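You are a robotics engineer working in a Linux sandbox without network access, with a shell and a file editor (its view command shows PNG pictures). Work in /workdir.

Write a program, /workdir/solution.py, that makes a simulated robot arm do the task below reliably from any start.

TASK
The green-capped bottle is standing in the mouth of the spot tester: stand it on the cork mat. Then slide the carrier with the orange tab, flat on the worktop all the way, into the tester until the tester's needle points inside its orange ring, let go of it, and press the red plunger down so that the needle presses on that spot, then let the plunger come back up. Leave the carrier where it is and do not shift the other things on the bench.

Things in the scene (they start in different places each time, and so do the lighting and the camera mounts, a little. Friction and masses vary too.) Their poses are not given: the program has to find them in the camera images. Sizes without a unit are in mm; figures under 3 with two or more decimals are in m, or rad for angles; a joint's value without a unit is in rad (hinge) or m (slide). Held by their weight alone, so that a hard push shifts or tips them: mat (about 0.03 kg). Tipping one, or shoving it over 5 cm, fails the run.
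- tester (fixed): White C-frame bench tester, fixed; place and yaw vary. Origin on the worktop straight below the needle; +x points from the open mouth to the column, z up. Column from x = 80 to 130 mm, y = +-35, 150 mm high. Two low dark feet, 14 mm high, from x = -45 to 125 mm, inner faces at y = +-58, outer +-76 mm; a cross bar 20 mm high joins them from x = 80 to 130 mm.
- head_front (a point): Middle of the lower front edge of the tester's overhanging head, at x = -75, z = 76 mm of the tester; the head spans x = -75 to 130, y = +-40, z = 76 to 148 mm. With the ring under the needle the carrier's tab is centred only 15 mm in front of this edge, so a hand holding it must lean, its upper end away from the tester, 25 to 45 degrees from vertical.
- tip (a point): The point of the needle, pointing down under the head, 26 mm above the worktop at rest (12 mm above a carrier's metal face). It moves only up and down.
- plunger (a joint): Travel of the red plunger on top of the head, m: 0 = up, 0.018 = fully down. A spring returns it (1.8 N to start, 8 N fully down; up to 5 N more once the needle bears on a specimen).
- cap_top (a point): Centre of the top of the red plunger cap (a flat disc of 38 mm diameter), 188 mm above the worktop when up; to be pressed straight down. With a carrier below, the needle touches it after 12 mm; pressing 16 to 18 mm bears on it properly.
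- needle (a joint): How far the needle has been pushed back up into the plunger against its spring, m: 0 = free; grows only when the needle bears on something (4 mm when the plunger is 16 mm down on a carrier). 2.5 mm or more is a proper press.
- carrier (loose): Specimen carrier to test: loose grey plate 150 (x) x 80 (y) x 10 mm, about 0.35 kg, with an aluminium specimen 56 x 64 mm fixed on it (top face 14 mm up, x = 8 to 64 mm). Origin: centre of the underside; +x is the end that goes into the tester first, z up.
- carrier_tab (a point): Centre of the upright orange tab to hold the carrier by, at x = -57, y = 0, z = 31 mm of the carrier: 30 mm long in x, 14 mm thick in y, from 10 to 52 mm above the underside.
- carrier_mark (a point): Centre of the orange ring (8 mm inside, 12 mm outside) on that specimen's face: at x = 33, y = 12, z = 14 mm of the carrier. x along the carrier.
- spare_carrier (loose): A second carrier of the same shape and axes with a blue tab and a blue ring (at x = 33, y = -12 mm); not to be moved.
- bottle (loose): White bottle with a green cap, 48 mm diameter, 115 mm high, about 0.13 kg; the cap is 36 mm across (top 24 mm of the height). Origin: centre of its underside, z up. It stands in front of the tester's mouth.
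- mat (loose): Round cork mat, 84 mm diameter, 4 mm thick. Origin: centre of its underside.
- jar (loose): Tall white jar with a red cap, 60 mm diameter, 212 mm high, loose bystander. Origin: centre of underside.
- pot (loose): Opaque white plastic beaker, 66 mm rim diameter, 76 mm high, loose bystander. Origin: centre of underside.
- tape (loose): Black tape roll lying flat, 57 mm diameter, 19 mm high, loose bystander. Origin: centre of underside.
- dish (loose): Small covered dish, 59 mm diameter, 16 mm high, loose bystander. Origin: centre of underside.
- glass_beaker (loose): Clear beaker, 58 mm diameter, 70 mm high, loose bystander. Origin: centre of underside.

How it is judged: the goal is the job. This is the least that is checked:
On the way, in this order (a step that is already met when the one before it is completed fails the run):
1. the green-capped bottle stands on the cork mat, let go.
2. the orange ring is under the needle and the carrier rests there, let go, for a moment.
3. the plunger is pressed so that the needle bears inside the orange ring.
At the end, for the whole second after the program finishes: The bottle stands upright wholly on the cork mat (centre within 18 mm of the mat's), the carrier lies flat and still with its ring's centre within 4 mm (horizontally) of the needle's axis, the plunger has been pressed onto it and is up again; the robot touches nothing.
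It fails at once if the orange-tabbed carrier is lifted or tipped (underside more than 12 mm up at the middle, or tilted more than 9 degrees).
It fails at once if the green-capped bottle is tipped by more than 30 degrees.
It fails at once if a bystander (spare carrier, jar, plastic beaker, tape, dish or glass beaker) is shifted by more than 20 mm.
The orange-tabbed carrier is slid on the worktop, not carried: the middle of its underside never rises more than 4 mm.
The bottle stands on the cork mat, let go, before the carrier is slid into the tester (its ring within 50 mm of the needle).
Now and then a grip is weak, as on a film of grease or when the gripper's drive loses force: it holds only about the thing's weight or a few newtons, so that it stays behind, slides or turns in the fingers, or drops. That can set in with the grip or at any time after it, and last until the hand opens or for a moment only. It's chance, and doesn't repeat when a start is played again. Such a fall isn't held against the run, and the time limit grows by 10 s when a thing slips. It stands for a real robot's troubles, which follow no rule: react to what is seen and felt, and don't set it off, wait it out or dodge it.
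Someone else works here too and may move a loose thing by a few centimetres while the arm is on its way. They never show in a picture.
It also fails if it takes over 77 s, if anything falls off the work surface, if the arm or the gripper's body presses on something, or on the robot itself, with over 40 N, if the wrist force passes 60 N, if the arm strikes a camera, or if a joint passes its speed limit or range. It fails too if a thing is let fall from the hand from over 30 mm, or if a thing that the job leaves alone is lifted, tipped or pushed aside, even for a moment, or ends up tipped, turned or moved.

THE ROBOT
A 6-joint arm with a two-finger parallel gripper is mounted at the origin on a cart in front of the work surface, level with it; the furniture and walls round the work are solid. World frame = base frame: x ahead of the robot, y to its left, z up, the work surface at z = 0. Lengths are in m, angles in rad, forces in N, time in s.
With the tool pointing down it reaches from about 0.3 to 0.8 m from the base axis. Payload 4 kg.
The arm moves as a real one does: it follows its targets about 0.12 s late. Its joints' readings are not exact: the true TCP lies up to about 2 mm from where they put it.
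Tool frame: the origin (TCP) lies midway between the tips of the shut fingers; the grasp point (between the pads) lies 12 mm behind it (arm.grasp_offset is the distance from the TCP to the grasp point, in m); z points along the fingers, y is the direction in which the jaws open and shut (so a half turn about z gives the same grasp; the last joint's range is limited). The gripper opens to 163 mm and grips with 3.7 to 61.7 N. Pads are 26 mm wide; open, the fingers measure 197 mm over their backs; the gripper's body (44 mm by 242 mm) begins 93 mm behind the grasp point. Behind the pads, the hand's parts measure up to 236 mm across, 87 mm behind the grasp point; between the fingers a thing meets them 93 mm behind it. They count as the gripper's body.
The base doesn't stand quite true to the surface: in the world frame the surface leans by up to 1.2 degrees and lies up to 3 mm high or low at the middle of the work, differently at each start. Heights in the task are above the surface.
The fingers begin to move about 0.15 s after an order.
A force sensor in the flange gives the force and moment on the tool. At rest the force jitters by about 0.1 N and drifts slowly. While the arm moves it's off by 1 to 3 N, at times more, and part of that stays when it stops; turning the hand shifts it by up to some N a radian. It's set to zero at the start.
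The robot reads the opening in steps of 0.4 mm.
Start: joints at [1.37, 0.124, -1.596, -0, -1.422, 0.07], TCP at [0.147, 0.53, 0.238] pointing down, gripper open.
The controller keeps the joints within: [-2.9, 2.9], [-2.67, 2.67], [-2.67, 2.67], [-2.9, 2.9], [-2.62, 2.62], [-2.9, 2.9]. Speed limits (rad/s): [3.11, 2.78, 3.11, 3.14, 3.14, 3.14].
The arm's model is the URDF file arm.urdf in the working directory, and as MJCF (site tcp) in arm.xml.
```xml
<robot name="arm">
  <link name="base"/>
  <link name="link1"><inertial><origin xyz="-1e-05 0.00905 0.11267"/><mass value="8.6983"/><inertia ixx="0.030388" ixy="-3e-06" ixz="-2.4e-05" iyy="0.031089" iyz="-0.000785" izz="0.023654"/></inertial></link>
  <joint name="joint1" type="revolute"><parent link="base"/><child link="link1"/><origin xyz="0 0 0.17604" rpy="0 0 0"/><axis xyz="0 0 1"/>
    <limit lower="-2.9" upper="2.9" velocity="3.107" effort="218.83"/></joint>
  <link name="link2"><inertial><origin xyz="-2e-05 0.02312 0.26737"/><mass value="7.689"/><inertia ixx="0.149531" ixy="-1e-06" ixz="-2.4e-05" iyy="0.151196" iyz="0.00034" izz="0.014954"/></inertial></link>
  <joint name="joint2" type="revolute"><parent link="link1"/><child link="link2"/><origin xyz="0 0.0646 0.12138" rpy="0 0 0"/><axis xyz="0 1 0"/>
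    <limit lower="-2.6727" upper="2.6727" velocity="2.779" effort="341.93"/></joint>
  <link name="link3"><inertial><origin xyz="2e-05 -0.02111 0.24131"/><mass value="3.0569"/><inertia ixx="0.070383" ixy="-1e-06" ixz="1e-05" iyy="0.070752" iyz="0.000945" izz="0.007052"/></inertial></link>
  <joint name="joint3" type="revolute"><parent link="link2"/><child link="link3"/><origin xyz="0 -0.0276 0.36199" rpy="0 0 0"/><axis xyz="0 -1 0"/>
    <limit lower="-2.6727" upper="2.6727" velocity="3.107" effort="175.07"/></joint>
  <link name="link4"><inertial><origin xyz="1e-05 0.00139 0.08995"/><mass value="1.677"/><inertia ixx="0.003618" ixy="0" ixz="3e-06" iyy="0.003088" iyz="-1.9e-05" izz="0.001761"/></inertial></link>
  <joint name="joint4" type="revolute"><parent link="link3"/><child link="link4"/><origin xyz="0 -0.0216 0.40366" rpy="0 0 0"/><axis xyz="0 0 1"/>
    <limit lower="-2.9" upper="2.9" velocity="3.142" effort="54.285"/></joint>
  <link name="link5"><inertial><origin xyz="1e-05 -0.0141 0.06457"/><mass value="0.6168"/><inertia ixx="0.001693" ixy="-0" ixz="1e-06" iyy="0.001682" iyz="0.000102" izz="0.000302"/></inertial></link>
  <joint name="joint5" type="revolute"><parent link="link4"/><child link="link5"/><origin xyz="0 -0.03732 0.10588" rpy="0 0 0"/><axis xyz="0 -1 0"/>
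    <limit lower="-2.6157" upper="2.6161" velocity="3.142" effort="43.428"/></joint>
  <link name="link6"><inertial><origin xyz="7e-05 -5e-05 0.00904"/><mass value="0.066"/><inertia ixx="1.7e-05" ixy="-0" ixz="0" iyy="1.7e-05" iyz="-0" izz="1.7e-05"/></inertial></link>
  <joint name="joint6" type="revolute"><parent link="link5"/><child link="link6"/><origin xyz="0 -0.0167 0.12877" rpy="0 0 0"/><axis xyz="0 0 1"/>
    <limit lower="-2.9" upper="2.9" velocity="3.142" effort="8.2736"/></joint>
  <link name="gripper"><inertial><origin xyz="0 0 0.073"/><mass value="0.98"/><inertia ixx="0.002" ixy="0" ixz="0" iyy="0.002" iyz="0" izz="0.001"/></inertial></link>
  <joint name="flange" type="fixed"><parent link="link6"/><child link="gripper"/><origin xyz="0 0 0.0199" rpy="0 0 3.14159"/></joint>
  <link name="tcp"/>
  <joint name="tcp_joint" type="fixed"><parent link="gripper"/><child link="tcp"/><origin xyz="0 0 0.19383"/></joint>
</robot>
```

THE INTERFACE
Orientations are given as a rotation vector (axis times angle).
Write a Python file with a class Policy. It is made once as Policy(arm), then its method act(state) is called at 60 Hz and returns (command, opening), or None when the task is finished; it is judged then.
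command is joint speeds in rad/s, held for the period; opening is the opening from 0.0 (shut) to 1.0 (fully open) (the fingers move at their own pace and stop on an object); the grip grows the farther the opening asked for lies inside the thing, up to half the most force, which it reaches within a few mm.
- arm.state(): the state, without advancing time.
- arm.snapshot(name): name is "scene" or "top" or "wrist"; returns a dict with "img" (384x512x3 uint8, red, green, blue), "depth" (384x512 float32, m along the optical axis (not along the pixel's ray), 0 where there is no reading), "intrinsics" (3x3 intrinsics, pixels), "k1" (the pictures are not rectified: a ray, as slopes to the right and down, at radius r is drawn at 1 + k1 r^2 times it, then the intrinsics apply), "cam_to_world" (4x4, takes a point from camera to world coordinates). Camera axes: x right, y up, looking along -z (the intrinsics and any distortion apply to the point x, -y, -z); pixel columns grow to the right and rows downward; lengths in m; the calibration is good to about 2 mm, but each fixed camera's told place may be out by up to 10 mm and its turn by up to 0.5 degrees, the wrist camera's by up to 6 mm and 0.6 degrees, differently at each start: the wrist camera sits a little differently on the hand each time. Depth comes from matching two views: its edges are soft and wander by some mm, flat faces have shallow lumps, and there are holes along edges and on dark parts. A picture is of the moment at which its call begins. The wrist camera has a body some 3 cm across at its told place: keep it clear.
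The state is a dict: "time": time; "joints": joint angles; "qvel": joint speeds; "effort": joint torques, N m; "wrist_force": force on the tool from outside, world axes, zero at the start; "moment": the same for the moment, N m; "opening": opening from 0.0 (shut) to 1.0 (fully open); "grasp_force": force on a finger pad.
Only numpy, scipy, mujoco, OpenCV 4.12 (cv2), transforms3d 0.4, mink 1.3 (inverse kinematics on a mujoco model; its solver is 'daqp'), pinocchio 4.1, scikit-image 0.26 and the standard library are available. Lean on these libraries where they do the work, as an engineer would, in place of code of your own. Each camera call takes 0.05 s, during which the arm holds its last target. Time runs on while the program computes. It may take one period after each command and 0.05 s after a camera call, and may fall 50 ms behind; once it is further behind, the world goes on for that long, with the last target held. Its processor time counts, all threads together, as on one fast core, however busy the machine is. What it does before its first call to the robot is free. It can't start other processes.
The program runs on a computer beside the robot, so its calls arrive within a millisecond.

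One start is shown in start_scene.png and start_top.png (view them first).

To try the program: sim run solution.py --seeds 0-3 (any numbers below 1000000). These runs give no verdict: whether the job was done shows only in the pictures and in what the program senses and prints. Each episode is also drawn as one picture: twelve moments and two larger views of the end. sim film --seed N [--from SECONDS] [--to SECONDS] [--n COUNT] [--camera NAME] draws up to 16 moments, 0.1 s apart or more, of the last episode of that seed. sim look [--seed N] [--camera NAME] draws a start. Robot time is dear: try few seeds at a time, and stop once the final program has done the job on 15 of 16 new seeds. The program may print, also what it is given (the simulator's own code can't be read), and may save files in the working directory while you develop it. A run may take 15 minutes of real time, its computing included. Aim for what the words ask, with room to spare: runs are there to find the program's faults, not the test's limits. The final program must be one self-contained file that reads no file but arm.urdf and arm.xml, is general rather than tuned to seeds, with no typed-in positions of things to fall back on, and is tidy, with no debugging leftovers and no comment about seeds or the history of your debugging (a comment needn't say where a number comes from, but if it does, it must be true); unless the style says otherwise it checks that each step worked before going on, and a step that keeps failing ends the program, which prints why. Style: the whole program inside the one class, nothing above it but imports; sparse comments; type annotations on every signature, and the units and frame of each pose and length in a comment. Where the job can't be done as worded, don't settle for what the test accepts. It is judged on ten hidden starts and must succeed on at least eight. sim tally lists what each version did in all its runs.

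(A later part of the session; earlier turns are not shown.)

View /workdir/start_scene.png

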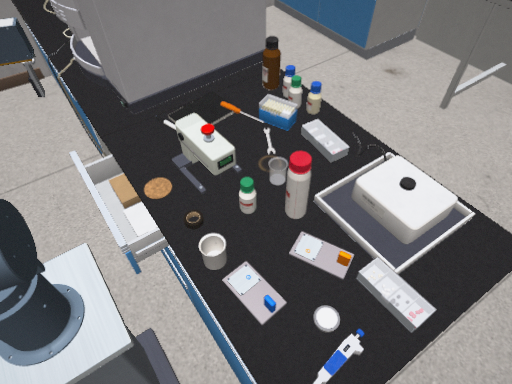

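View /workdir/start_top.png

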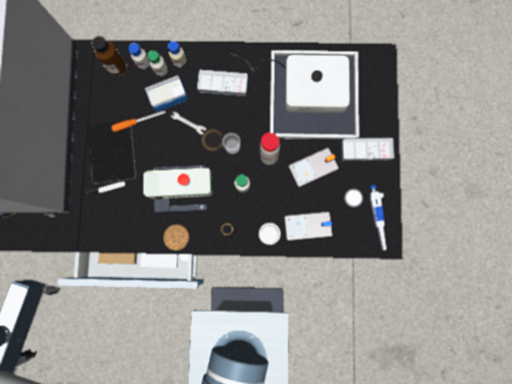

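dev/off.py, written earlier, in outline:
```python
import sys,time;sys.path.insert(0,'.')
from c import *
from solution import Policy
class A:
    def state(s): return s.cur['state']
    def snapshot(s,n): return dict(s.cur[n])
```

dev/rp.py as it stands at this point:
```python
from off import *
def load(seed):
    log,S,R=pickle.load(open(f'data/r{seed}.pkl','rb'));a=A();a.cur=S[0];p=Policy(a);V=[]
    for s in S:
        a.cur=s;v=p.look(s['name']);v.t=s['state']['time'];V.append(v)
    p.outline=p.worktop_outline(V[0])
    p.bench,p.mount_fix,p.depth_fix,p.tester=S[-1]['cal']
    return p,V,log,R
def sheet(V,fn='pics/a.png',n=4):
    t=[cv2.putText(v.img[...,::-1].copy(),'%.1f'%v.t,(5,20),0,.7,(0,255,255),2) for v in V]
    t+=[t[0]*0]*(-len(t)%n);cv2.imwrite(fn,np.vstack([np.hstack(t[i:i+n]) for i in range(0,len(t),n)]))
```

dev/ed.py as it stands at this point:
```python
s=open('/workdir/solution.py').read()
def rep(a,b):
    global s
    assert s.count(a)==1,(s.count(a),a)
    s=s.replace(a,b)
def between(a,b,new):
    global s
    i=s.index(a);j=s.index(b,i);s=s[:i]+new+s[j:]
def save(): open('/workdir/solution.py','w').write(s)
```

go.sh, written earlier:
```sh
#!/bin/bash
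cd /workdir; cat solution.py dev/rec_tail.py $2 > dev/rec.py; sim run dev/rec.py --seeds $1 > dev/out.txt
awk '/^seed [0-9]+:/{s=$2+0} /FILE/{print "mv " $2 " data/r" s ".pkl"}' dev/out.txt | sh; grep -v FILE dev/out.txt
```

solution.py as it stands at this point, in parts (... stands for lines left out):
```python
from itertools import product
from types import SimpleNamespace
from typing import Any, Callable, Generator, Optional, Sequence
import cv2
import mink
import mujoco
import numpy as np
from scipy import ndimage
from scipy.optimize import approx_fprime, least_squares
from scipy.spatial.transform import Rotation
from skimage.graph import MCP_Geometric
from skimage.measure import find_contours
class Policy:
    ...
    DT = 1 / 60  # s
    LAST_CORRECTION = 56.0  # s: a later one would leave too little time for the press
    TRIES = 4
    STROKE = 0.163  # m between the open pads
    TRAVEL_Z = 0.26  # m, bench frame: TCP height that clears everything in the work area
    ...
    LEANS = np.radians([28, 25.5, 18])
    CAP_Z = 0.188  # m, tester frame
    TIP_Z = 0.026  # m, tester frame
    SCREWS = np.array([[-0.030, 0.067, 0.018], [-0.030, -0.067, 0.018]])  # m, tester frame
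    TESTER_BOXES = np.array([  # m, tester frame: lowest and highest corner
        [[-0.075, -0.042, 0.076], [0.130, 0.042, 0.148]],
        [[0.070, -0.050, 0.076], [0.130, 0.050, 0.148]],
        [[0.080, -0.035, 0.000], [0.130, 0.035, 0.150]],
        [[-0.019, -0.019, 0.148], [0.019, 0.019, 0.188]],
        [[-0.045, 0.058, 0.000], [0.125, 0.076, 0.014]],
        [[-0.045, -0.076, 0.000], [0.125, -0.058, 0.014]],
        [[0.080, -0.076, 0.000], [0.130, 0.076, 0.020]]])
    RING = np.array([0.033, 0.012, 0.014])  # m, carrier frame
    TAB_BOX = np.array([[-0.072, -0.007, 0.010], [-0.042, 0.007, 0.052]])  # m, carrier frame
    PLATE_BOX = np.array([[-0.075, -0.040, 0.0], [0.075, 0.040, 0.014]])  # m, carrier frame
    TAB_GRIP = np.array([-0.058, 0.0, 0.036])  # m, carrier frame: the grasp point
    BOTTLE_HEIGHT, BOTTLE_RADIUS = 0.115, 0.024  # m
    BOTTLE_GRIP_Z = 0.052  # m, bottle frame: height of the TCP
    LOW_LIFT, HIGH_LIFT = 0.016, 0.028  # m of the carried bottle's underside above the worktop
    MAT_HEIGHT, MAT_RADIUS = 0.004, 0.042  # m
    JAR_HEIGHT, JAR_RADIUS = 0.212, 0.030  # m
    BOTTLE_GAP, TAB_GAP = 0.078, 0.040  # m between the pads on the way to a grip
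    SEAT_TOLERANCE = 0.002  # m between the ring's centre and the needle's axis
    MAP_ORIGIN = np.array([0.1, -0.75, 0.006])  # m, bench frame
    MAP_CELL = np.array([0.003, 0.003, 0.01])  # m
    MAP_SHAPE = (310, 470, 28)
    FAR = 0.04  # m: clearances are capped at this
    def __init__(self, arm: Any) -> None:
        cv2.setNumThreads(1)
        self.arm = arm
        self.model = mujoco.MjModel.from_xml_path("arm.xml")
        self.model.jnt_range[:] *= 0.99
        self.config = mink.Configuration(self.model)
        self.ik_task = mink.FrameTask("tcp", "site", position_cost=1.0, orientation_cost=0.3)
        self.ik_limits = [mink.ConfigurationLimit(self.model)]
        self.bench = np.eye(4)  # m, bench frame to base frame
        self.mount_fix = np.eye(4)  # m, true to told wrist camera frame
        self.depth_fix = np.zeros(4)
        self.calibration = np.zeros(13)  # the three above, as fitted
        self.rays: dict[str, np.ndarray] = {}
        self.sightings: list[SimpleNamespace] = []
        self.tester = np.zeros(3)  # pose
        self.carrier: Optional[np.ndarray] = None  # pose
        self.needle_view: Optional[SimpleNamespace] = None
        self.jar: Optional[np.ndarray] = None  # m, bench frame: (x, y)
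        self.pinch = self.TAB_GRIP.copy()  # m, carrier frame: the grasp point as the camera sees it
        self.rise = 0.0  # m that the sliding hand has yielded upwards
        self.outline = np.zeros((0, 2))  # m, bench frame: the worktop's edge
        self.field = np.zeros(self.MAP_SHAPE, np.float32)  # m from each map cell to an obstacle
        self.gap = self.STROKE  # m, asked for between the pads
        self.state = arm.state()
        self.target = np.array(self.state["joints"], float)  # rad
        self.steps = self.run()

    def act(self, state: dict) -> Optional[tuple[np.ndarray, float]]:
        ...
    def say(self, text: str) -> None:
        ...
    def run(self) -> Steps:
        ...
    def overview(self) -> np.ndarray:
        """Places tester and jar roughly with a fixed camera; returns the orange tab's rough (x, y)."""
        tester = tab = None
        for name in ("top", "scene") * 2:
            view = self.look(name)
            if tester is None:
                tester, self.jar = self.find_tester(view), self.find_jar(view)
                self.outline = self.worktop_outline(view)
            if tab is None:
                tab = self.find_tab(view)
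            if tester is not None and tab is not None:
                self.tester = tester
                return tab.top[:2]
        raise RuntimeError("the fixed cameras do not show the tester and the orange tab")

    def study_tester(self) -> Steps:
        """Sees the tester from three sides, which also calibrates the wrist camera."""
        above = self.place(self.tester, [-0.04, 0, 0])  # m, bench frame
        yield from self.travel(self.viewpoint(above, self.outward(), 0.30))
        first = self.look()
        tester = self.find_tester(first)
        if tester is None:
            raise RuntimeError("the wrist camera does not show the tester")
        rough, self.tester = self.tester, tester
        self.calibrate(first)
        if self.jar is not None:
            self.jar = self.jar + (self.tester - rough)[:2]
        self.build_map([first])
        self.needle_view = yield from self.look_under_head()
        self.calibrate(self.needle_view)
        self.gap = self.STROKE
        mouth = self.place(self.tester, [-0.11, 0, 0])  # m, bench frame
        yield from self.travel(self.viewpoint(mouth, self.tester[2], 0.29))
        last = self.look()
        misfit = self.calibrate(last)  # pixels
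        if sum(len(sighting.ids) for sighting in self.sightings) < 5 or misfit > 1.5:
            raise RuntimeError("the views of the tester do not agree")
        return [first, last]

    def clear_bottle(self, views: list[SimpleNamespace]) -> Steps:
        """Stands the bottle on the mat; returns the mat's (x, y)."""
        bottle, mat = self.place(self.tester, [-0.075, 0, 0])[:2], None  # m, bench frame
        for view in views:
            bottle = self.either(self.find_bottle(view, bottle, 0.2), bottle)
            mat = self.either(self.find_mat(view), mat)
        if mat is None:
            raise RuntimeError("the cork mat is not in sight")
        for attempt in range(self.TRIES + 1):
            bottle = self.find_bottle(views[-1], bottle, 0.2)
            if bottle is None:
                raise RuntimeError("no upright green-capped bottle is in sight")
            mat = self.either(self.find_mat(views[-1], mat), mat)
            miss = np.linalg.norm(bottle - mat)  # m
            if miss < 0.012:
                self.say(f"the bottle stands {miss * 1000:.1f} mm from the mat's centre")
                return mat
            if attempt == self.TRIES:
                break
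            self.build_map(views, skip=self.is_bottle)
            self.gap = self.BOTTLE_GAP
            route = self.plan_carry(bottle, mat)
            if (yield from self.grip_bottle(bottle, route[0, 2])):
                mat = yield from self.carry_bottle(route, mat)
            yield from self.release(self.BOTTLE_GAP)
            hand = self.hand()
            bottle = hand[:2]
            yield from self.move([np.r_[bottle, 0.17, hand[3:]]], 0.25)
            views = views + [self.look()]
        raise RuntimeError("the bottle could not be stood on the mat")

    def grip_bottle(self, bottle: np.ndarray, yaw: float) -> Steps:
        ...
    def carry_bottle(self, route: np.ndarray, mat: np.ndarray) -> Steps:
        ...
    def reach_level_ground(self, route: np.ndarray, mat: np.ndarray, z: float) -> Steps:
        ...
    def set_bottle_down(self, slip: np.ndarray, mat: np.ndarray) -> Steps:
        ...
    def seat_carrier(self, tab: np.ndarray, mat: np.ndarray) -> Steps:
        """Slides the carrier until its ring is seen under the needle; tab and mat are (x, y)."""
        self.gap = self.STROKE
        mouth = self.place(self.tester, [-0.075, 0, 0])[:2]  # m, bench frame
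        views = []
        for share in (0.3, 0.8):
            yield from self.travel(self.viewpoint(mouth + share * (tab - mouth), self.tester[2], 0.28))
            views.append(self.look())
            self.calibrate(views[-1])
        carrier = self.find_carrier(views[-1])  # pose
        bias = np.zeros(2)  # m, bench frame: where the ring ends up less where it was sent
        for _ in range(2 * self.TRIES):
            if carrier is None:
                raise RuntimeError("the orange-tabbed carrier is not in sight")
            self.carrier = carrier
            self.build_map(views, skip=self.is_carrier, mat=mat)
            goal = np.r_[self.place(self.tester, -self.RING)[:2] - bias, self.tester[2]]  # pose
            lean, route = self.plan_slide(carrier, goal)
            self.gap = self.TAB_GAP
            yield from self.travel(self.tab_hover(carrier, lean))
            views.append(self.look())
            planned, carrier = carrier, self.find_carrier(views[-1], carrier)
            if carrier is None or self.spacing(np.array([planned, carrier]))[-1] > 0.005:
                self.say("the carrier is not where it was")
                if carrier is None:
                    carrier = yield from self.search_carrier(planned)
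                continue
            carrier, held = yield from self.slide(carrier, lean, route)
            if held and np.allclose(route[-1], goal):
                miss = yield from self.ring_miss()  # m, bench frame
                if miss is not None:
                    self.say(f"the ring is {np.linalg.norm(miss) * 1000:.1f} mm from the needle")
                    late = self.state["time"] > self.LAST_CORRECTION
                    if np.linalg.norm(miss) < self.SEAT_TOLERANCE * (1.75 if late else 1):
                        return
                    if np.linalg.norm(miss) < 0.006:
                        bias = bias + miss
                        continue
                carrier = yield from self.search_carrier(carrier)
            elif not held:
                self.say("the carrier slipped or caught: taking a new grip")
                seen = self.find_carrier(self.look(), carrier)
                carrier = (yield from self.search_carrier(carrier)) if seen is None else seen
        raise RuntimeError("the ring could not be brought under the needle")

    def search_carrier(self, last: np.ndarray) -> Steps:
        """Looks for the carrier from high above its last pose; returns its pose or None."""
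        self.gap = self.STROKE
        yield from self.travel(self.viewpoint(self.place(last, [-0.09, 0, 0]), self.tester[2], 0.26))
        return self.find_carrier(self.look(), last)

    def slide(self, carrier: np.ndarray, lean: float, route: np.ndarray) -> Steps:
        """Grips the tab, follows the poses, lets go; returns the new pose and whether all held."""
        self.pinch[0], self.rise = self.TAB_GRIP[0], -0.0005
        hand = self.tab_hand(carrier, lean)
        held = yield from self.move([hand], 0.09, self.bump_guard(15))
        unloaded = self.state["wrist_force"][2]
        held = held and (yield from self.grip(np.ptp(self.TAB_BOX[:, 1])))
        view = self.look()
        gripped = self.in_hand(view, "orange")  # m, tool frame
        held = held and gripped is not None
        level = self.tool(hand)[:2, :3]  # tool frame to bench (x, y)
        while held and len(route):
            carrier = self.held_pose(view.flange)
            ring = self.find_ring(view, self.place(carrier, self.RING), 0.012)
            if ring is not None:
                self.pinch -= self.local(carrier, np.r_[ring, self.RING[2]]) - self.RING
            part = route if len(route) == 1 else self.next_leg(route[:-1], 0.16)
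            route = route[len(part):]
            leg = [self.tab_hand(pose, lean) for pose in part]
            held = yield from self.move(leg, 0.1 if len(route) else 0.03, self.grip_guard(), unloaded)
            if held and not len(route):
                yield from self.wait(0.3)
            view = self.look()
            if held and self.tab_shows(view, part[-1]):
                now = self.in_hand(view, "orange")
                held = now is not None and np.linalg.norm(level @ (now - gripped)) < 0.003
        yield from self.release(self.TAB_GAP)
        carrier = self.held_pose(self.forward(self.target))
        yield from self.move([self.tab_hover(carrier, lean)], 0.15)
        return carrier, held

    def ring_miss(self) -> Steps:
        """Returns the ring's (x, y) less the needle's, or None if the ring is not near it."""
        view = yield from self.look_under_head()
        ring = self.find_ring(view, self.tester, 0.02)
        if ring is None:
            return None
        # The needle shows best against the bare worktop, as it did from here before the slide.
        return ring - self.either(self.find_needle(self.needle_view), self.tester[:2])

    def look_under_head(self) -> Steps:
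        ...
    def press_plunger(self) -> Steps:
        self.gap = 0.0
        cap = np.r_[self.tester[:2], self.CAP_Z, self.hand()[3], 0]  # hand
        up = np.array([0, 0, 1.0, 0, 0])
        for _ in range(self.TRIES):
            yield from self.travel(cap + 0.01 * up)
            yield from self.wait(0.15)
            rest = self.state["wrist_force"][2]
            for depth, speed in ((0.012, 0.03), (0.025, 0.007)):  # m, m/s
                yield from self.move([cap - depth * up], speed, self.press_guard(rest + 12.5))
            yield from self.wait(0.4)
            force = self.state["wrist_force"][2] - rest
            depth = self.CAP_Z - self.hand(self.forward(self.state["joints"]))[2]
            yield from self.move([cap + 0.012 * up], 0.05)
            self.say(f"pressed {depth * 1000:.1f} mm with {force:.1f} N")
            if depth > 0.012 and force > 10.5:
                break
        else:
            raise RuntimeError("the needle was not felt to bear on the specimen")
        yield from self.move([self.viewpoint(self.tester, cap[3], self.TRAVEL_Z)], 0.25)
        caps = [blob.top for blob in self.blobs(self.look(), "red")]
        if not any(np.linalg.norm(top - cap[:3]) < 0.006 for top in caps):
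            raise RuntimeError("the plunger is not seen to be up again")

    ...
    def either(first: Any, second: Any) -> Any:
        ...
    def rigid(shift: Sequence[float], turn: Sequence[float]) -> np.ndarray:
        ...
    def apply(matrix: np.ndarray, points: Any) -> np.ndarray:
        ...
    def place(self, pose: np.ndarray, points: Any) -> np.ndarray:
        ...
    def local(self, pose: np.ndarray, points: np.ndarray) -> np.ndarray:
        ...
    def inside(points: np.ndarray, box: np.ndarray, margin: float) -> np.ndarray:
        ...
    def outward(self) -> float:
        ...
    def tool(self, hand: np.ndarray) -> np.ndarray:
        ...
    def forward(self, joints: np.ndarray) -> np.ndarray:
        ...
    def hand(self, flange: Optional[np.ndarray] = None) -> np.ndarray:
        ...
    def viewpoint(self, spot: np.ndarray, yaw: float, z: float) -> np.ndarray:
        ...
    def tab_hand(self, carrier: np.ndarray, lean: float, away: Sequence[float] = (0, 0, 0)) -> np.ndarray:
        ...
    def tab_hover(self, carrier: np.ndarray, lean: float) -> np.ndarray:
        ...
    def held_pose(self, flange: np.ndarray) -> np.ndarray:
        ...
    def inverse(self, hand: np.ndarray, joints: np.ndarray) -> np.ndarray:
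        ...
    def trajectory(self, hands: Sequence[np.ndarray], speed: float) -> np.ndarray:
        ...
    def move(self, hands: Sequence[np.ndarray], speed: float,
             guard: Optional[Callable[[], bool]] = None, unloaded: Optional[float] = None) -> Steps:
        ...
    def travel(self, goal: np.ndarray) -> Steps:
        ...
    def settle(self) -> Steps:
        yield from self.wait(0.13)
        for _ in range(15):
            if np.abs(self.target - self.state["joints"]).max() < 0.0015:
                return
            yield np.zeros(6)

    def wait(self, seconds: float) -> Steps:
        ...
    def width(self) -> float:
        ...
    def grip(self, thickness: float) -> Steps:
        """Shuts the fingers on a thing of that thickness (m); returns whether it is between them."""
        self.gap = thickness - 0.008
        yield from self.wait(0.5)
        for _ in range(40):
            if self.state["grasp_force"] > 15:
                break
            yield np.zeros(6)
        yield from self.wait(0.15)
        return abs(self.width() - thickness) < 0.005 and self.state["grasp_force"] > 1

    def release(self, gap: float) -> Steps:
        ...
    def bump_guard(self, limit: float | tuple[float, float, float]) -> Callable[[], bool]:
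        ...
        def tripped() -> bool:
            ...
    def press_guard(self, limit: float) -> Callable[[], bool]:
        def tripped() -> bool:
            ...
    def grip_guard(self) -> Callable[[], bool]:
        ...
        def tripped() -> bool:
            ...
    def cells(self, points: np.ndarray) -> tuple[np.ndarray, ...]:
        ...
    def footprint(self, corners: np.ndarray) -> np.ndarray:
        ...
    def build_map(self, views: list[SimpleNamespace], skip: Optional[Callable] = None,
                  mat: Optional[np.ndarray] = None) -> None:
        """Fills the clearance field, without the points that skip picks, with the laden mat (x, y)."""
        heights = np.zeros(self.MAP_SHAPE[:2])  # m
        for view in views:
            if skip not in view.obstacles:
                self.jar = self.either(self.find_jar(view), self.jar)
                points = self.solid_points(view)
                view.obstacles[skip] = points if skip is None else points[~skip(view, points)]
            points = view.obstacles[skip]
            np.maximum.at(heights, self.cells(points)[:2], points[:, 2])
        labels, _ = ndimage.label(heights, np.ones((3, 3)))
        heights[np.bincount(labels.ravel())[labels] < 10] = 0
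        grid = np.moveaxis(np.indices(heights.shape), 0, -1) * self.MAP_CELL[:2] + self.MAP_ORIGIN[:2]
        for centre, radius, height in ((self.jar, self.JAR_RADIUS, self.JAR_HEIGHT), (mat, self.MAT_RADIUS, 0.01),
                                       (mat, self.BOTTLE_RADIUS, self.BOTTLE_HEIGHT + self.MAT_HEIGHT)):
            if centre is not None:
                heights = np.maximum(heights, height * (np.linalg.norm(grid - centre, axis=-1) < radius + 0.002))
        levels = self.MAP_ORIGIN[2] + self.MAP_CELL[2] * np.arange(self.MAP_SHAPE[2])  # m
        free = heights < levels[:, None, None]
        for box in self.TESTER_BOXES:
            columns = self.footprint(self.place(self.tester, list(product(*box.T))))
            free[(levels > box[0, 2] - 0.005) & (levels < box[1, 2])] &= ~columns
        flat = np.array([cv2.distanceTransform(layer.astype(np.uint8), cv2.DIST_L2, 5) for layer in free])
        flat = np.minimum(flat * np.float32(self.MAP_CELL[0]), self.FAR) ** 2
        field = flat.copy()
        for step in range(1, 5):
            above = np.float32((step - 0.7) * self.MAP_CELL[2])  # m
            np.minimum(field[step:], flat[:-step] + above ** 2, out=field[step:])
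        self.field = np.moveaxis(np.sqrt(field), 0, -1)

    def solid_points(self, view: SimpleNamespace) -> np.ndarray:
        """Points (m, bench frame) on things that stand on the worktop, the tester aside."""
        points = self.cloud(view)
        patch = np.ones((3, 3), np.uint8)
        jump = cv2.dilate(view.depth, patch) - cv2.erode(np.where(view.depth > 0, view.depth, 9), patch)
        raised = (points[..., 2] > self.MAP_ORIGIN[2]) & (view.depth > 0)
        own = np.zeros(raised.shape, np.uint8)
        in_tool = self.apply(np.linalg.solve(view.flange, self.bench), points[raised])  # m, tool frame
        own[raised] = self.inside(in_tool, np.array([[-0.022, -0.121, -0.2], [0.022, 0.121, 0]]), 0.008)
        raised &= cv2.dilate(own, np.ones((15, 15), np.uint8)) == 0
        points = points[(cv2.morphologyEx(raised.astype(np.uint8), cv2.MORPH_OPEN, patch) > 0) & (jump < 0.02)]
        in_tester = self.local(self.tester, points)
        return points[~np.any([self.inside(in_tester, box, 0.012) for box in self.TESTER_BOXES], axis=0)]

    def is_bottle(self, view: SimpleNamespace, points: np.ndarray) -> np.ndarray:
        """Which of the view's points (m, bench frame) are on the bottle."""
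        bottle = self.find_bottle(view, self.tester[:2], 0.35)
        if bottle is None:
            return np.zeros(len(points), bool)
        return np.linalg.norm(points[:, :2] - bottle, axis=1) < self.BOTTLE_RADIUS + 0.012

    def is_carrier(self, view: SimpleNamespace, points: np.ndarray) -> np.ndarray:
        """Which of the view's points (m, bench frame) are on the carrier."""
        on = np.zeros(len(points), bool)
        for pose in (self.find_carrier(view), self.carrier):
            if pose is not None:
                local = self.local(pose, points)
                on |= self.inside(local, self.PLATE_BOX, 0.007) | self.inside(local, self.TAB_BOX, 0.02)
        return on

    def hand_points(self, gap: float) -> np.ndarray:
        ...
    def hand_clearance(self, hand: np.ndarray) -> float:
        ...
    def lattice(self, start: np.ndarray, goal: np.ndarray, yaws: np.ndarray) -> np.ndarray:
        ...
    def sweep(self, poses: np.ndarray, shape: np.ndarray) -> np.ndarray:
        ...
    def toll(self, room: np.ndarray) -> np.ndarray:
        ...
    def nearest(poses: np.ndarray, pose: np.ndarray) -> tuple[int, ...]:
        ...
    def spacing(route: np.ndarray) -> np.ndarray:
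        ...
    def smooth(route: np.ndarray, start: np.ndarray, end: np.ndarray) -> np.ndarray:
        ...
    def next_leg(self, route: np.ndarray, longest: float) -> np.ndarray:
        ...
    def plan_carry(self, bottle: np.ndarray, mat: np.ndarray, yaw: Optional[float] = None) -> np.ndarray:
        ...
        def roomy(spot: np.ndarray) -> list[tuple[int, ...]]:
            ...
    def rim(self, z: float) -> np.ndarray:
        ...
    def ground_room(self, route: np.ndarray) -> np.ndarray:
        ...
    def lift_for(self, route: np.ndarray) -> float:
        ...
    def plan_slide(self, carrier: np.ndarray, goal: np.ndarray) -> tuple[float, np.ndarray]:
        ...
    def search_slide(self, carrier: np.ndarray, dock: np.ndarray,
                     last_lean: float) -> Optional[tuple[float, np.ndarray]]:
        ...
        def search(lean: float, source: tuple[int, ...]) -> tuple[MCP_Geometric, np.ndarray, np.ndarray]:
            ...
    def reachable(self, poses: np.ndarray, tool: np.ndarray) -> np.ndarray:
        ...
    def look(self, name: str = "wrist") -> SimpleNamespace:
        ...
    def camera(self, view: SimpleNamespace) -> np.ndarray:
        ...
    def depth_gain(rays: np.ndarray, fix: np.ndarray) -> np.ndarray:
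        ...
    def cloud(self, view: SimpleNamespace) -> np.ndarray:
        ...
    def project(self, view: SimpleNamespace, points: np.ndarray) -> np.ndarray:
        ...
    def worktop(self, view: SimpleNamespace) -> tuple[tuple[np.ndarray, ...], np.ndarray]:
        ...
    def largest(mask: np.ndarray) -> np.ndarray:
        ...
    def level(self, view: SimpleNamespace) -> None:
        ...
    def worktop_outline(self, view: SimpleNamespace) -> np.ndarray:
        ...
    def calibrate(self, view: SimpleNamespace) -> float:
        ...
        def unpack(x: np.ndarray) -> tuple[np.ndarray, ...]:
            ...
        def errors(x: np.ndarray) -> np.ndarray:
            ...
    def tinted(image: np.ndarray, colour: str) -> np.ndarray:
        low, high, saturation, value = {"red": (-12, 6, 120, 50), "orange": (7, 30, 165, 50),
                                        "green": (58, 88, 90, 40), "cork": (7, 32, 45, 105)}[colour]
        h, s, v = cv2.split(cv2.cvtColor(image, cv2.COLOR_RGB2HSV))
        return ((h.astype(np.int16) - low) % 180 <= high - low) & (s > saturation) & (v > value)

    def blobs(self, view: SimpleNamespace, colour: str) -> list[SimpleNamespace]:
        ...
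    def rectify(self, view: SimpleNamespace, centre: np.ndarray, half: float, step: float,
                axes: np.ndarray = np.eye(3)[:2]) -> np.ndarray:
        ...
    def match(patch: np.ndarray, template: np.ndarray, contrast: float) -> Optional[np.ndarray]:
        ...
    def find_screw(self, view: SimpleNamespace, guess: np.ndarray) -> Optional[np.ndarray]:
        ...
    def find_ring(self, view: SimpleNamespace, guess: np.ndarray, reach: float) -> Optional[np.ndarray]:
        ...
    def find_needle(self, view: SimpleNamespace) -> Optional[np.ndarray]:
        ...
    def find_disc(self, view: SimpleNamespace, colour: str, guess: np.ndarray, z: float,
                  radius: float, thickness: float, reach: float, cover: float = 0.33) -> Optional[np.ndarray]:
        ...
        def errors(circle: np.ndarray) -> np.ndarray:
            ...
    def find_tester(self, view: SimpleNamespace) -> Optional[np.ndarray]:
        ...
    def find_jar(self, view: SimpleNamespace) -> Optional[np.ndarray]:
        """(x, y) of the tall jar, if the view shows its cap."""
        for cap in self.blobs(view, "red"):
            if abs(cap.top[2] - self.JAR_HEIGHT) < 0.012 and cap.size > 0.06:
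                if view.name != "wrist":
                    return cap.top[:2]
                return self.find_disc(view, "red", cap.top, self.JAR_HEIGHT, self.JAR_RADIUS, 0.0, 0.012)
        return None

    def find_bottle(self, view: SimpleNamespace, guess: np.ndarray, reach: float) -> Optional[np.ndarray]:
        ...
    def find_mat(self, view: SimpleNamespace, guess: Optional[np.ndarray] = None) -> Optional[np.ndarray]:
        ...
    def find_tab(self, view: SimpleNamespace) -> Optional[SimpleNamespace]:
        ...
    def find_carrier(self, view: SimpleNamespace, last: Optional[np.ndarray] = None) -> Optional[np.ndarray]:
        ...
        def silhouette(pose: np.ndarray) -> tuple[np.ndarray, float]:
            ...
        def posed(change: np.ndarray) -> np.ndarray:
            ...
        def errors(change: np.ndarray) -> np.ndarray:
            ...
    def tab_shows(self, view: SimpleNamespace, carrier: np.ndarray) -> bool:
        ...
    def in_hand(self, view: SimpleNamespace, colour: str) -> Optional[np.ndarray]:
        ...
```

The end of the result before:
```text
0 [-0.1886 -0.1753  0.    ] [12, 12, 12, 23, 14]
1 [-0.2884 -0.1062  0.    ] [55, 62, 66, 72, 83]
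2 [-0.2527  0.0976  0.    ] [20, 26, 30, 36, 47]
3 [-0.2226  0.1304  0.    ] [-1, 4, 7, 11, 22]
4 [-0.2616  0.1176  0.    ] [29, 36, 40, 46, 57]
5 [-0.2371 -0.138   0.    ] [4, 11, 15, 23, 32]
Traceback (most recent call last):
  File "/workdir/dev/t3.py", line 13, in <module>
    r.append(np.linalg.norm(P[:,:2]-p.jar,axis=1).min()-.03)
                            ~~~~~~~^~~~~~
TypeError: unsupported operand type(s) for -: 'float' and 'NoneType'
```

```bash
cd /workdir; cat > dev/t4.py <<'E'
from off import *
a=A()
for i in range(12):
    a.cur=pickle.load(open(f'data/s{i}.pkl','rb'));p=Policy(a)
    for n in ('top','scene'):
        v=p.look(n);print(i,n,[(b.top.round(3).tolist(),round(float(b.size),3)) for b in p.blobs(v,'red') if b.top[2]>.15],[(round(float(b.top[2]),3),round(float(b.size),3),int(b.area)) for b in p.blobs(v,'orange') if .025<b.top[2]<.08 and b.top[1]<0])
E
python dev/t4.py
cat > dev/t5.py <<'E'
from rp import *
for s in (0,1,2,3,4,8,9,10,11):
    p,V,log,R=load(s);o=[];rd=[];g=[];ck=[];rg=[]
    for v in V:
        if v.name!='wrist':continue
        hsv=cv2.cvtColor(v.img,cv2.COLOR_RGB2HSV)
        def at(P,r=.003): return np.median(cv2.cvtColor(p.rectify(v,P,r,.001),cv2.COLOR_RGB2HSV).reshape(-1,3),0)
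        t=p.find_tab(v)
        if t:o.append(at(t.top))
        for b in p.blobs(v,'green'):
            if b.area>300 and b.top[2]>.1 and b.size<.06:g.append(at(b.top))
        m=p.find_mat(v)
        if m is not None and v.t<9: ck.append(at(np.r_[m,.004],.02))
        r=p.find_ring(v,p.tester,.02)
        if r is not None: x=p.rectify(v,np.r_[r,.014],.008,.0005).astype(int);rg.append(int(np.percentile(x[...,0]-x[...,2],90)))
    print(s,*[f'{n} {np.min(x,0)}..{np.max(x,0)}' for n,x in (('or',o),('gr',g),('ck',ck))],rg)
E
python dev/t5.py
```

```text
0 top [([0.688, -0.082, 0.209], 0.106), ([0.557, 0.139, 0.189], 0.042)] [(0.046, 0.033, 43)]
0 scene [([0.542, 0.133, 0.187], 0.054), ([0.678, -0.089, 0.21], 0.067)] [(0.051, 0.035, 116)]
1 top [([0.677, -0.082, 0.214], 0.062), ([0.539, 0.193, 0.186], 0.04)] [(0.048, 0.035, 35)]
1 scene [([0.547, 0.174, 0.187], 0.058), ([0.68, -0.097, 0.211], 0.139)] [(0.051, 0.03, 132)]
2 top [([0.546, 0.145, 0.188], 0.042), ([0.417, -0.093, 0.211], 0.062)] [(0.041, 0.031, 38)]
2 scene [([0.532, 0.149, 0.187], 0.065), ([0.404, -0.09, 0.212], 0.072)] [(0.049, 0.041, 113)]
3 top [([0.528, 0.137, 0.191], 0.039), ([0.397, -0.09, 0.212], 0.057)] [(0.037, 0.037, 38)]
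3 scene [([0.527, 0.139, 0.186], 0.055), ([0.398, -0.083, 0.212], 0.069)] [(0.05, 0.032, 130)]
4 top [([0.553, 0.156, 0.184], 0.045), ([0.393, -0.082, 0.212], 0.064)] [(0.044, 0.036, 39)]
4 scene [([0.547, 0.152, 0.185], 0.06), ([0.387, -0.093, 0.212], 0.07)] [(0.05, 0.034, 113)]
5 top [([0.669, -0.079, 0.211], 0.068), ([0.551, 0.168, 0.185], 0.046)] [(0.046, 0.032, 34)]
5 scene [([0.55, 0.167, 0.187], 0.047), ([0.669, -0.087, 0.21], 0.099)] [(0.048, 0.04, 124)]
6 top [([0.541, 0.146, 0.186], 0.042), ([0.401, -0.087, 0.214], 0.059)] [(0.047, 0.039, 28)]
6 scene [([0.548, 0.151, 0.19], 0.045), ([0.405, -0.085, 0.212], 0.13)] [(0.05, 0.03, 124)]
7 top [([0.68, -0.08, 0.212], 0.065), ([0.543, 0.176, 0.188], 0.04)] [(0.044, 0.035, 38)]
7 scene [([0.544, 0.173, 0.185], 0.074), ([0.671, -0.084, 0.213], 0.072)] [(0.05, 0.033, 118)]
8 top [([0.539, 0.174, 0.185], 0.042), ([0.397, -0.107, 0.215], 0.074)] [(0.045, 0.037, 38)]
8 scene [([0.544, 0.165, 0.185], 0.075), ([0.404, -0.11, 0.211], 0.089)] [(0.05, 0.032, 118)]
9 top [([0.688, -0.086, 0.208], 0.108), ([0.565, 0.147, 0.188], 0.042)] [(0.044, 0.03, 29)]
9 scene [([0.545, 0.142, 0.186], 0.254), ([0.671, -0.087, 0.212], 0.085)] [(0.047, 0.039, 115)]
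10 top [([0.672, -0.083, 0.21], 0.061), ([0.558, 0.145, 0.186], 0.041)] [(0.042, 0.031, 28)]
10 scene [([0.559, 0.143, 0.184], 0.055), ([0.676, -0.085, 0.211], 0.075)] [(0.05, 0.031, 123)]
11 top [([0.522, 0.153, 0.185], 0.038), ([0.39, -0.092, 0.214], 0.064)] [(0.042, 0.035, 40)]
11 scene [([0.523, 0.148, 0.19], 0.045), ([0.392, -0.1, 0.211], 0.077)] [(0.049, 0.032, 124)]
0 or [ 16. 229. 249.]..[ 18. 249. 253.] gr [68. 48. 38.]..[ 76. 188. 239.] ck [ 16.  92. 175.]..[ 24. 140. 253.] [146, 154]
1 or [ 13. 196. 216.]..[ 22. 248. 255.] gr [40. 31. 36.]..[ 73. 179. 233.] ck [ 16. 150. 214.]..[ 17. 153. 222.] [150]
2 or [ 13. 241. 211.]..[ 20. 254. 255.] gr [65. 13. 31.]..[ 75. 179. 236.] ck [ 16.  86. 210.]..[ 24. 145. 253.] [154]
3 or [ 11. 219. 106.]..[ 19. 241. 255.] gr [ 68. 141.  49.]..[ 74. 179. 237.] ck [0. 0. 0.]..[ 15. 146. 190.] [141, 141]
4 or [ 21. 204. 253.]..[ 25. 217. 255.] gr [45. 14. 45.]..[ 74. 175. 226.] ck [ 16. 141. 207.]..[ 16. 142. 208.] [84, 81]
8 or [ 13. 223. 192.]..[ 22. 236. 253.] gr [ 67. 114.  47.]..[ 78. 187. 240.] ck [ 18.  82. 211.]..[ 24. 126. 250.] [102, 119]
9 or [ 13. 177. 234.]..[ 25. 220. 254.] gr [66. 50. 60.]..[ 74. 176. 203.] ck [ 17. 133. 229.]..[ 17. 134. 232.] [75]
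10 or [ 13. 224. 221.]..[ 18. 244. 254.] gr [32. 23. 33.]..[ 73. 183. 235.] ck [ 18. 113. 217.]..[ 24. 149. 253.] [135]
11 or [ 14. 245. 237.]..[ 17. 254. 253.] gr [68. 22. 39.]..[108. 178. 203.] ck [ 16. 147. 185.]..[ 16. 147. 188.] [150]
```

```bash
cd /workdir; cat > dev/e4.py <<'E'
from ed import *
rep('"orange": (7, 30, 165, 50)','"orange": (7, 31, 135, 50)')
rep("cap.size > 0.06:","cap.size > 0.045:")
rep("""            if tester is None:
                tester, self.jar = self.find_tester(view), self.find_jar(view)
""","""            if tester is None or self.jar is None:
                tester, self.jar = self.either(self.find_tester(view), tester), self.find_jar(view)
""")
rep("""            if tester is not None and tab is not None:
                self.tester = tester
                return tab.top[:2]
        raise RuntimeError("the fixed cameras do not show the tester and the orange tab")
""","""            if tester is not None and tab is not None and self.jar is not None:
                break
        if tester is None or tab is None:
            raise RuntimeError("the fixed cameras do not show the tester and the orange tab")
        self.tester = tester
        return tab.top[:2]
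""")
rep("""            if held and not len(route):
                yield from self.wait(0.3)
""","""            if held and not len(route):
                held = yield from self.trim(leg[-1], unloaded)
""")
rep("        carrier = self.held_pose(self.forward(self.target))\n","        carrier = self.held_pose(view.flange)\n")
rep("    def ring_miss(",'''    def trim(self, goal: np.ndarray, unloaded: float) -> Steps:
        """Makes up what friction keeps the hand short of the goal; returns whether the grip held."""
        aim = goal.copy()  # hand
        for _ in range(2):
            short = (goal - self.hand(self.forward(self.state["joints"]))) * [1, 1, 0, 1, 0]
            if np.linalg.norm(short[:2]) < 0.0006:
                break
            aim += short
            if not (yield from self.move([aim], 0.03, self.grip_guard(), unloaded)):
                return False
        return True

    def ring_miss(''')
rep("""                        bias = bias + miss
""","""                        bias = self.tester[:2] + miss - self.place(carrier, self.RING)[:2]
""")
rep("where the ring ends up less where it was sent","where the ring is seen less where the hand left it")
rep("""            if np.abs(self.target - self.state["joints"]).max() < 0.0015:
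                return
""","""            if np.abs(self.state["qvel"]).max() < 0.008:
                return
""")
rep("        yield from self.wait(0.13)\n","        yield from self.wait(0.15)\n")
# stale obstacles
between("            if skip not in view.obstacles:","        labels, _ = ndimage.label(heights",'''            if skip not in view.obstacles:
                self.jar = self.either(self.find_jar(view), self.jar)
                points = self.solid_points(view)
                view.obstacles[skip] = self.bare_columns(view), points if skip is None else points[~skip(view, points)]
            bare, points = view.obstacles[skip]
            heights[bare] = 0
            np.maximum.at(heights, self.cells(points)[:2], points[:, 2])
''')
rep("    def solid_points(",'''    def bare_columns(self, view: SimpleNamespace) -> np.ndarray:
        """Mask of the map's columns where the view shows the worktop, small holes closed."""
        points = self.cloud(view)
        bare = np.zeros(self.MAP_SHAPE[:2], np.uint8)
        bare[self.cells(points[np.abs(points[..., 2]) < 0.003])[:2]] = 1
        return cv2.erode(cv2.dilate(bare, np.ones((5, 5))), np.ones((7, 7))) > 0

    def solid_points(''')
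between("        bottle = self.find_bottle(view, self.tester[:2], 0.35)","    def is_carrier",'''        bottle = self.either(self.find_bottle(view, self.tester[:2], 0.35), self.bottle)
        return np.linalg.norm(points[:, :2] - bottle, axis=1) < self.BOTTLE_RADIUS + 0.012

''')
rep("        self.carrier: Opt","        self.bottle = np.zeros(2)  # m, bench frame: (x, y)\n        self.carrier: Opt")
between("        bottle, mat = self.place(self.tester","            miss = np.linalg.norm(bottle - mat)",'''        self.bottle, mat = self.place(self.tester, [-0.075, 0, 0])[:2], None  # m, bench frame
        for view in views:
            self.bottle = self.either(self.find_bottle(view, self.bottle, 0.2), self.bottle)
            mat = self.either(self.find_mat(view), mat)
        if mat is None:
            raise RuntimeError("the cork mat is not in sight")
        for attempt in range(self.TRIES + 1):
            bottle = self.find_bottle(views[-1], self.bottle, 0.2)
            if bottle is None:
                yield from self.travel(self.viewpoint(self.bottle, self.hand()[3], self.TRAVEL_Z))
                views = views + [self.look()]
                bottle = self.find_bottle(views[-1], self.bottle, 0.2)
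            if bottle is None:
                raise RuntimeError("no upright green-capped bottle is in sight")
            self.bottle, mat = bottle, self.either(self.find_mat(views[-1], mat), mat)
''')
rep("""            bottle = hand[:2]
            yield from self.move([np.r_[bottle, 0.17, hand[3:]]], 0.25)""","""            self.bottle = hand[:2]
            yield from self.move([np.r_[hand[:2], self.BOTTLE_HEIGHT + 0.055, hand[3:]]], 0.25)""")
rep("""        carrier = self.find_carrier(views[-1])  # pose
""","""        carrier = self.find_carrier(views[-1])  # pose
        if carrier is None:
            carrier = yield from self.search_carrier(np.r_[tab, self.tester[2]])
""")
rep("self.place(last, [-0.09, 0, 0])","self.place(last, [-0.07, 0, 0])")
save()
E
python dev/e4.py; dev/go.sh 20-27 | grep -v "inhand\|cal \[\|drawn\|printed\|the ring is"
```

```text
seed 20: ran (20.73 s, 0.6 s of it while the program computed)
  peaks (forces smoothed over 0.04 s; joint_speed as a share of its limit): {'wrist_N': 7.8, 'joint_speed': 0.63}; upsets: ['mat was moved 26 mm at 3.0 s']
    [  6.0 s] carry [ 0.558 -0.008  1.926] -> [0.689 0.059 1.926] lift 0.016
    [ 16.3 s] the bottle stands 0.9 mm from the mat's centre
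    [ 19.2 s] giving up: there is no clear way for the carrier into the tester
seed 21: ran (44.62 s, 0.7 s of it while the program computed)
  peaks (forces smoothed over 0.04 s; joint_speed as a share of its limit): {'wrist_N': 22.57, 'joint_speed': 0.63}
    [  5.9 s] carry [0.504 0.012 0.714] -> [0.382 0.258 0.505] lift 0.028
    [ 18.1 s] the bottle stands 0.8 mm from the mat's centre
    [ 21.2 s] slide lean 0.49 [ 0.6458 -0.2444  1.7274] -> [0.5599 0.1266 1.4072]
    [ 36.4 s] needle [-0.1  0.1] miss [0.2 1.2] pinch [-58.7  -0.3  36. ] rise 0.9
    [ 42.1 s] pressed 15.7 mm with 17.2 N
    [ 43.2 s] done
seed 22: ran (53.04 s, 0.81 s of it while the program computed)
  peaks (forces smoothed over 0.04 s; joint_speed as a share of its limit): {'wrist_N': 19.97, 'joint_speed': 0.63}
    [  6.0 s] carry [ 0.524 -0.021  1.269] -> [0.709 0.036 1.688] lift 0.016
    [ 16.8 s] the bottle stands 1.6 mm from the mat's centre
    [ 19.7 s] slide lean 0.45 [ 0.4327 -0.2291  1.1689] -> [0.5542 0.1083 1.6093]
    [ 35.0 s] needle [-0.1  0.1] miss [-0.3  2.4] pinch [-58.1   0.2  36. ] rise -0.5
    [ 35.0 s] slide lean 0.49 [0.5563 0.1089 1.6093] -> [0.5563 0.1089 1.6093]
    [ 44.8 s] needle [-0.1  0.1] miss [ 0.7 -1.4] pinch [-58.    0.2  36. ] rise -1.4
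    [ 50.5 s] pressed 15.5 mm with 19.5 N
    [ 51.6 s] done
seed 23: ran (53.3 s, 0.72 s of it while the program computed)
  peaks (forces smoothed over 0.04 s; joint_speed as a share of its limit): {'wrist_N': 16.74, 'joint_speed': 0.63}; upsets: ['mat was moved 27 mm at 2.9 s']
    [  5.9 s] carry [0.509 0.013 1.736] -> [0.727 0.062 1.736] lift 0.016
    [ 17.3 s] the bottle stands 1.2 mm from the mat's centre
    [ 20.4 s] slide lean 0.31 [ 0.4559 -0.2329  1.4381] -> [0.5574 0.1286 1.4154]
    [ 35.3 s] needle [ 0.1 -0.5] miss [-1.   2.5] pinch [-58.3   0.2  36. ] rise -1.3
    [ 35.3 s] slide lean 0.31 [0.5601 0.1286 1.4154] -> [0.5601 0.1286 1.4154]
    [ 45.2 s] needle [ 0.1 -0.5] miss [-0.2 -0.9] pinch [-58.    0.2  36. ] rise -1.3
    [ 50.7 s] pressed 15.5 mm with 17.6 N
    [ 51.9 s] done
seed 24: ran (43.94 s, 0.69 s of it while the program computed)
  peaks (forces smoothed over 0.04 s; joint_speed as a share of its limit): {'wrist_N': 19.97, 'joint_speed': 0.63}; upsets: ['mat was moved 35 mm at 3.3 s']
    [  6.0 s] carry [ 0.534 -0.006  1.046] -> [0.372 0.197 0.627] lift 0.028
    [ 18.4 s] the bottle stands 1.3 mm from the mat's centre
    [ 21.4 s] slide lean 0.45 [ 0.6439 -0.2521  1.4916] -> [0.5515 0.1182 1.5563]
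    [ 35.8 s] needle [-0.   0.5] miss [-1.   0.6] pinch [-57.9   0.3  36. ] rise -0.8
    [ 41.4 s] pressed 15.3 mm with 19.6 N
    [ 42.5 s] done
seed 25: ran (42.73 s, 0.59 s of it while the program computed)
  peaks (forces smoothed over 0.04 s; joint_speed as a share of its limit): {'wrist_N': 16.79, 'joint_speed': 0.63}
    [  6.1 s] carry [ 0.539 -0.044  1.877] -> [0.709 0.035 1.877] lift 0.016
    [ 16.7 s] the bottle stands 1.5 mm from the mat's centre
    [ 19.4 s] slide lean 0.31 [ 0.6232 -0.2183  1.9484] -> [0.5447 0.0973 1.5077]
    [ 34.6 s] needle [-0.   0.5] miss [0.4 1.3] pinch [-56.    0.5  36. ] rise -1.8
    [ 40.2 s] pressed 15.5 mm with 17.0 N
    [ 41.3 s] done
seed 26: ran (66.0 s, 0.78 s of it while the program computed)
  peaks (forces smoothed over 0.04 s; joint_speed as a share of its limit): {'wrist_N': 20.07, 'joint_speed': 0.63}
    [  6.0 s] carry [ 0.551 -0.007  1.696] -> [0.388 0.227 0.44 ] lift 0.028
    [ 19.7 s] the bottle stands 0.9 mm from the mat's centre
    [ 22.9 s] slide lean 0.45 [ 0.45   -0.2463  1.43  ] -> [0.5586 0.1105 1.6289]
    [ 38.0 s] needle [-0.1 -0.1] miss [-0.8  2.8] pinch [-58.4   0.2  36. ] rise -0.7
    [ 38.0 s] slide lean 0.49 [0.5602 0.1119 1.6289] -> [0.5602 0.1119 1.6289]
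    [ 47.8 s] needle [-0.1 -0.1] miss [ 1.6 -1.6] pinch [-58.    0.2  36. ] rise -1.4
    [ 47.8 s] slide lean 0.45 [0.5598 0.1104 1.6289] -> [0.5598 0.1104 1.6289]
    [ 57.6 s] needle [-0.1 -0.1] miss [-0.8 -0. ] pinch [-58.    0.2  36. ] rise -1.3
    [ 63.4 s] pressed 16.4 mm with 19.4 N
    [ 64.5 s] done
seed 27: ran (44.53 s, 0.68 s of it while the program computed)
  peaks (forces smoothed over 0.04 s; joint_speed as a share of its limit): {'wrist_N': 19.89, 'joint_speed': 0.63}; upsets: ['mat was moved 32 mm at 1.2 s']
    [  5.9 s] carry [0.525 0.002 0.925] -> [0.356 0.268 0.507] lift 0.028
    [ 19.2 s] the bottle stands 1.4 mm from the mat's centre
    [ 22.3 s] slide lean 0.49 [ 0.4411 -0.2116  1.2868] -> [0.5604 0.1128 1.4892]
    [ 36.4 s] needle [-0.1 -0.1] miss [-0.6  1.4] pinch [-58.  -0.  36.] rise -0.9
    [ 42.0 s] pressed 15.7 mm with 18.7 N
    [ 43.1 s] done
8 run
```

```bash
cd /workdir; cat > dev/t6.py <<'E'
from rp import *
for s in (22,26):
    p,V,log,R=load(s);T=np.array([l[0]['time'] for l in log])
    for v in V:
        st=log[min(np.searchsorted(T,v.t-.01),len(T)-1)][0]
        if v.t>20 and abs(st['opening']*163-13.7)<2:
            c=p.held_pose(v.flange);ax=np.array([[np.cos(c[2]),np.sin(c[2]),0],[-np.sin(c[2]),np.cos(c[2]),0]])
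            im=p.rectify(v,p.place(c,[-.04,0,.01]),.05,.0002,ax).mean(-1);row=im[245:256].mean(0);g=np.convolve(np.gradient(row),np.hanning(9),'same')
            a=25+g[25:75].argmax();b=425+g[425:475].argmin()
            r=p.find_ring(v,p.place(c,p.RING),.012);sc=p.find_screw(v,p.place(p.tester,p.SCREWS[1]))
            print(s,round(v.t,1),'plate y at x=-40',round(((a+b)/2-250)*.2,2),'ring',None if r is None else p.local(c,np.r_[r,0])[:2]*1e3,'pred',p.local(p.tester,p.place(c,p.RING))[:2]*1e3,'screw',None if sc is None else p.local(p.tester,np.r_[sc,0])[:2]*1e3,'Mz',st['moment'].round(2))
p,V,log,R=load(20);p.jar=p.find_jar(V[0]);c=p.carrier=p.find_carrier(V[-1]);p.build_map(V[-2:],p.is_carrier,p.find_mat(V[-2],np.array([.689,.059])));print(p.tester,c,p.jar,p.local(p.tester,np.r_[p.jar,0]))
cv2.imwrite('pics/b.png',np.vstack([cv2.resize(showmap(p),(1024,683),interpolation=0),np.hstack([v.img[...,::-1] for v in V[-2:]])]))
E
python dev/t6.py
```

View /workdir/pics/b.png

```text
22 23.0 plate y at x=-40 0.0 ring [33.3529 11.6748] pred [-330.2385  118.9944] screw None Mz [-0.32 -0.03 -0.01]
22 25.0 plate y at x=-40 0.0 ring [33.1075 11.6043] pred [-243.7998   44.2364] screw None Mz [-0.38  0.03  0.02]
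22 27.3 plate y at x=-40 0.1 ring [33.1232 11.8426] pred [-135.9014   10.0347] screw None Mz [-0.16 -0.15  0.14]
22 29.4 plate y at x=-40 0.1 ring None pred [-0.2885  6.5097] screw None Mz [-0.65 -0.02  0.1 ]
22 31.2 plate y at x=-40 0.1 ring None pred [0.0828 0.3639] screw None Mz [-0.48 -0.19 -0.09]
22 39.4 plate y at x=-40 0.1 ring None pred [-0.2082  0.5425] screw [-29.6528 -66.5468] Mz [-0.4  -0.1   0.06]
22 41.1 plate y at x=-40 0.0 ring None pred [ 0.6211 -2.8019] screw [-29.639  -66.4711] Mz [ 0.1  -0.18 -0.25]
26 26.1 plate y at x=-40 0.0 ring [33.4582 11.7875] pred [-347.7094  122.0416] screw None Mz [-0.25  0.04  0.11]
26 28.2 plate y at x=-40 0.0 ring [33.4351 11.6182] pred [-257.664    27.2007] screw None Mz [-0.15 -0.38 -0.29]
26 30.2 plate y at x=-40 0.0 ring [33.3676 11.806 ] pred [-125.5345   20.0252] screw None Mz [-0.21  0.11  0.14]
26 32.3 plate y at x=-40 -0.1 ring None pred [-0.0608  4.7882] screw None Mz [-0.26 -0.11 -0.09]
26 34.2 plate y at x=-40 0.0 ring None pred [0.2196 1.3551] screw None Mz [-0.19 -0.36 -0.13]
26 42.4 plate y at x=-40 0.0 ring None pred [-0.8541  1.4515] screw [-29.934  -67.1539] Mz [-0.4  -0.16  0.03]
26 44.1 plate y at x=-40 0.0 ring None pred [ 1.5327 -2.5892] screw [-29.6658 -66.7489] Mz [ 0.12 -0.11 -0.06]
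26 52.2 plate y at x=-40 0.0 ring None pred [ 1.5121 -2.535 ] screw [-29.7021 -66.7742] Mz [-0.31 -0.08  0.08]
26 53.9 plate y at x=-40 0.0 ring None pred [-0.91   -0.8321] screw [-29.8779 -67.6727] Mz [ 0.74 -0.11 -0.08]
[0.5384 0.1538 1.5613] [ 0.6215 -0.2505  1.3658] [ 0.6773 -0.1038] [-0.2563 -0.1414  0.    ]
```

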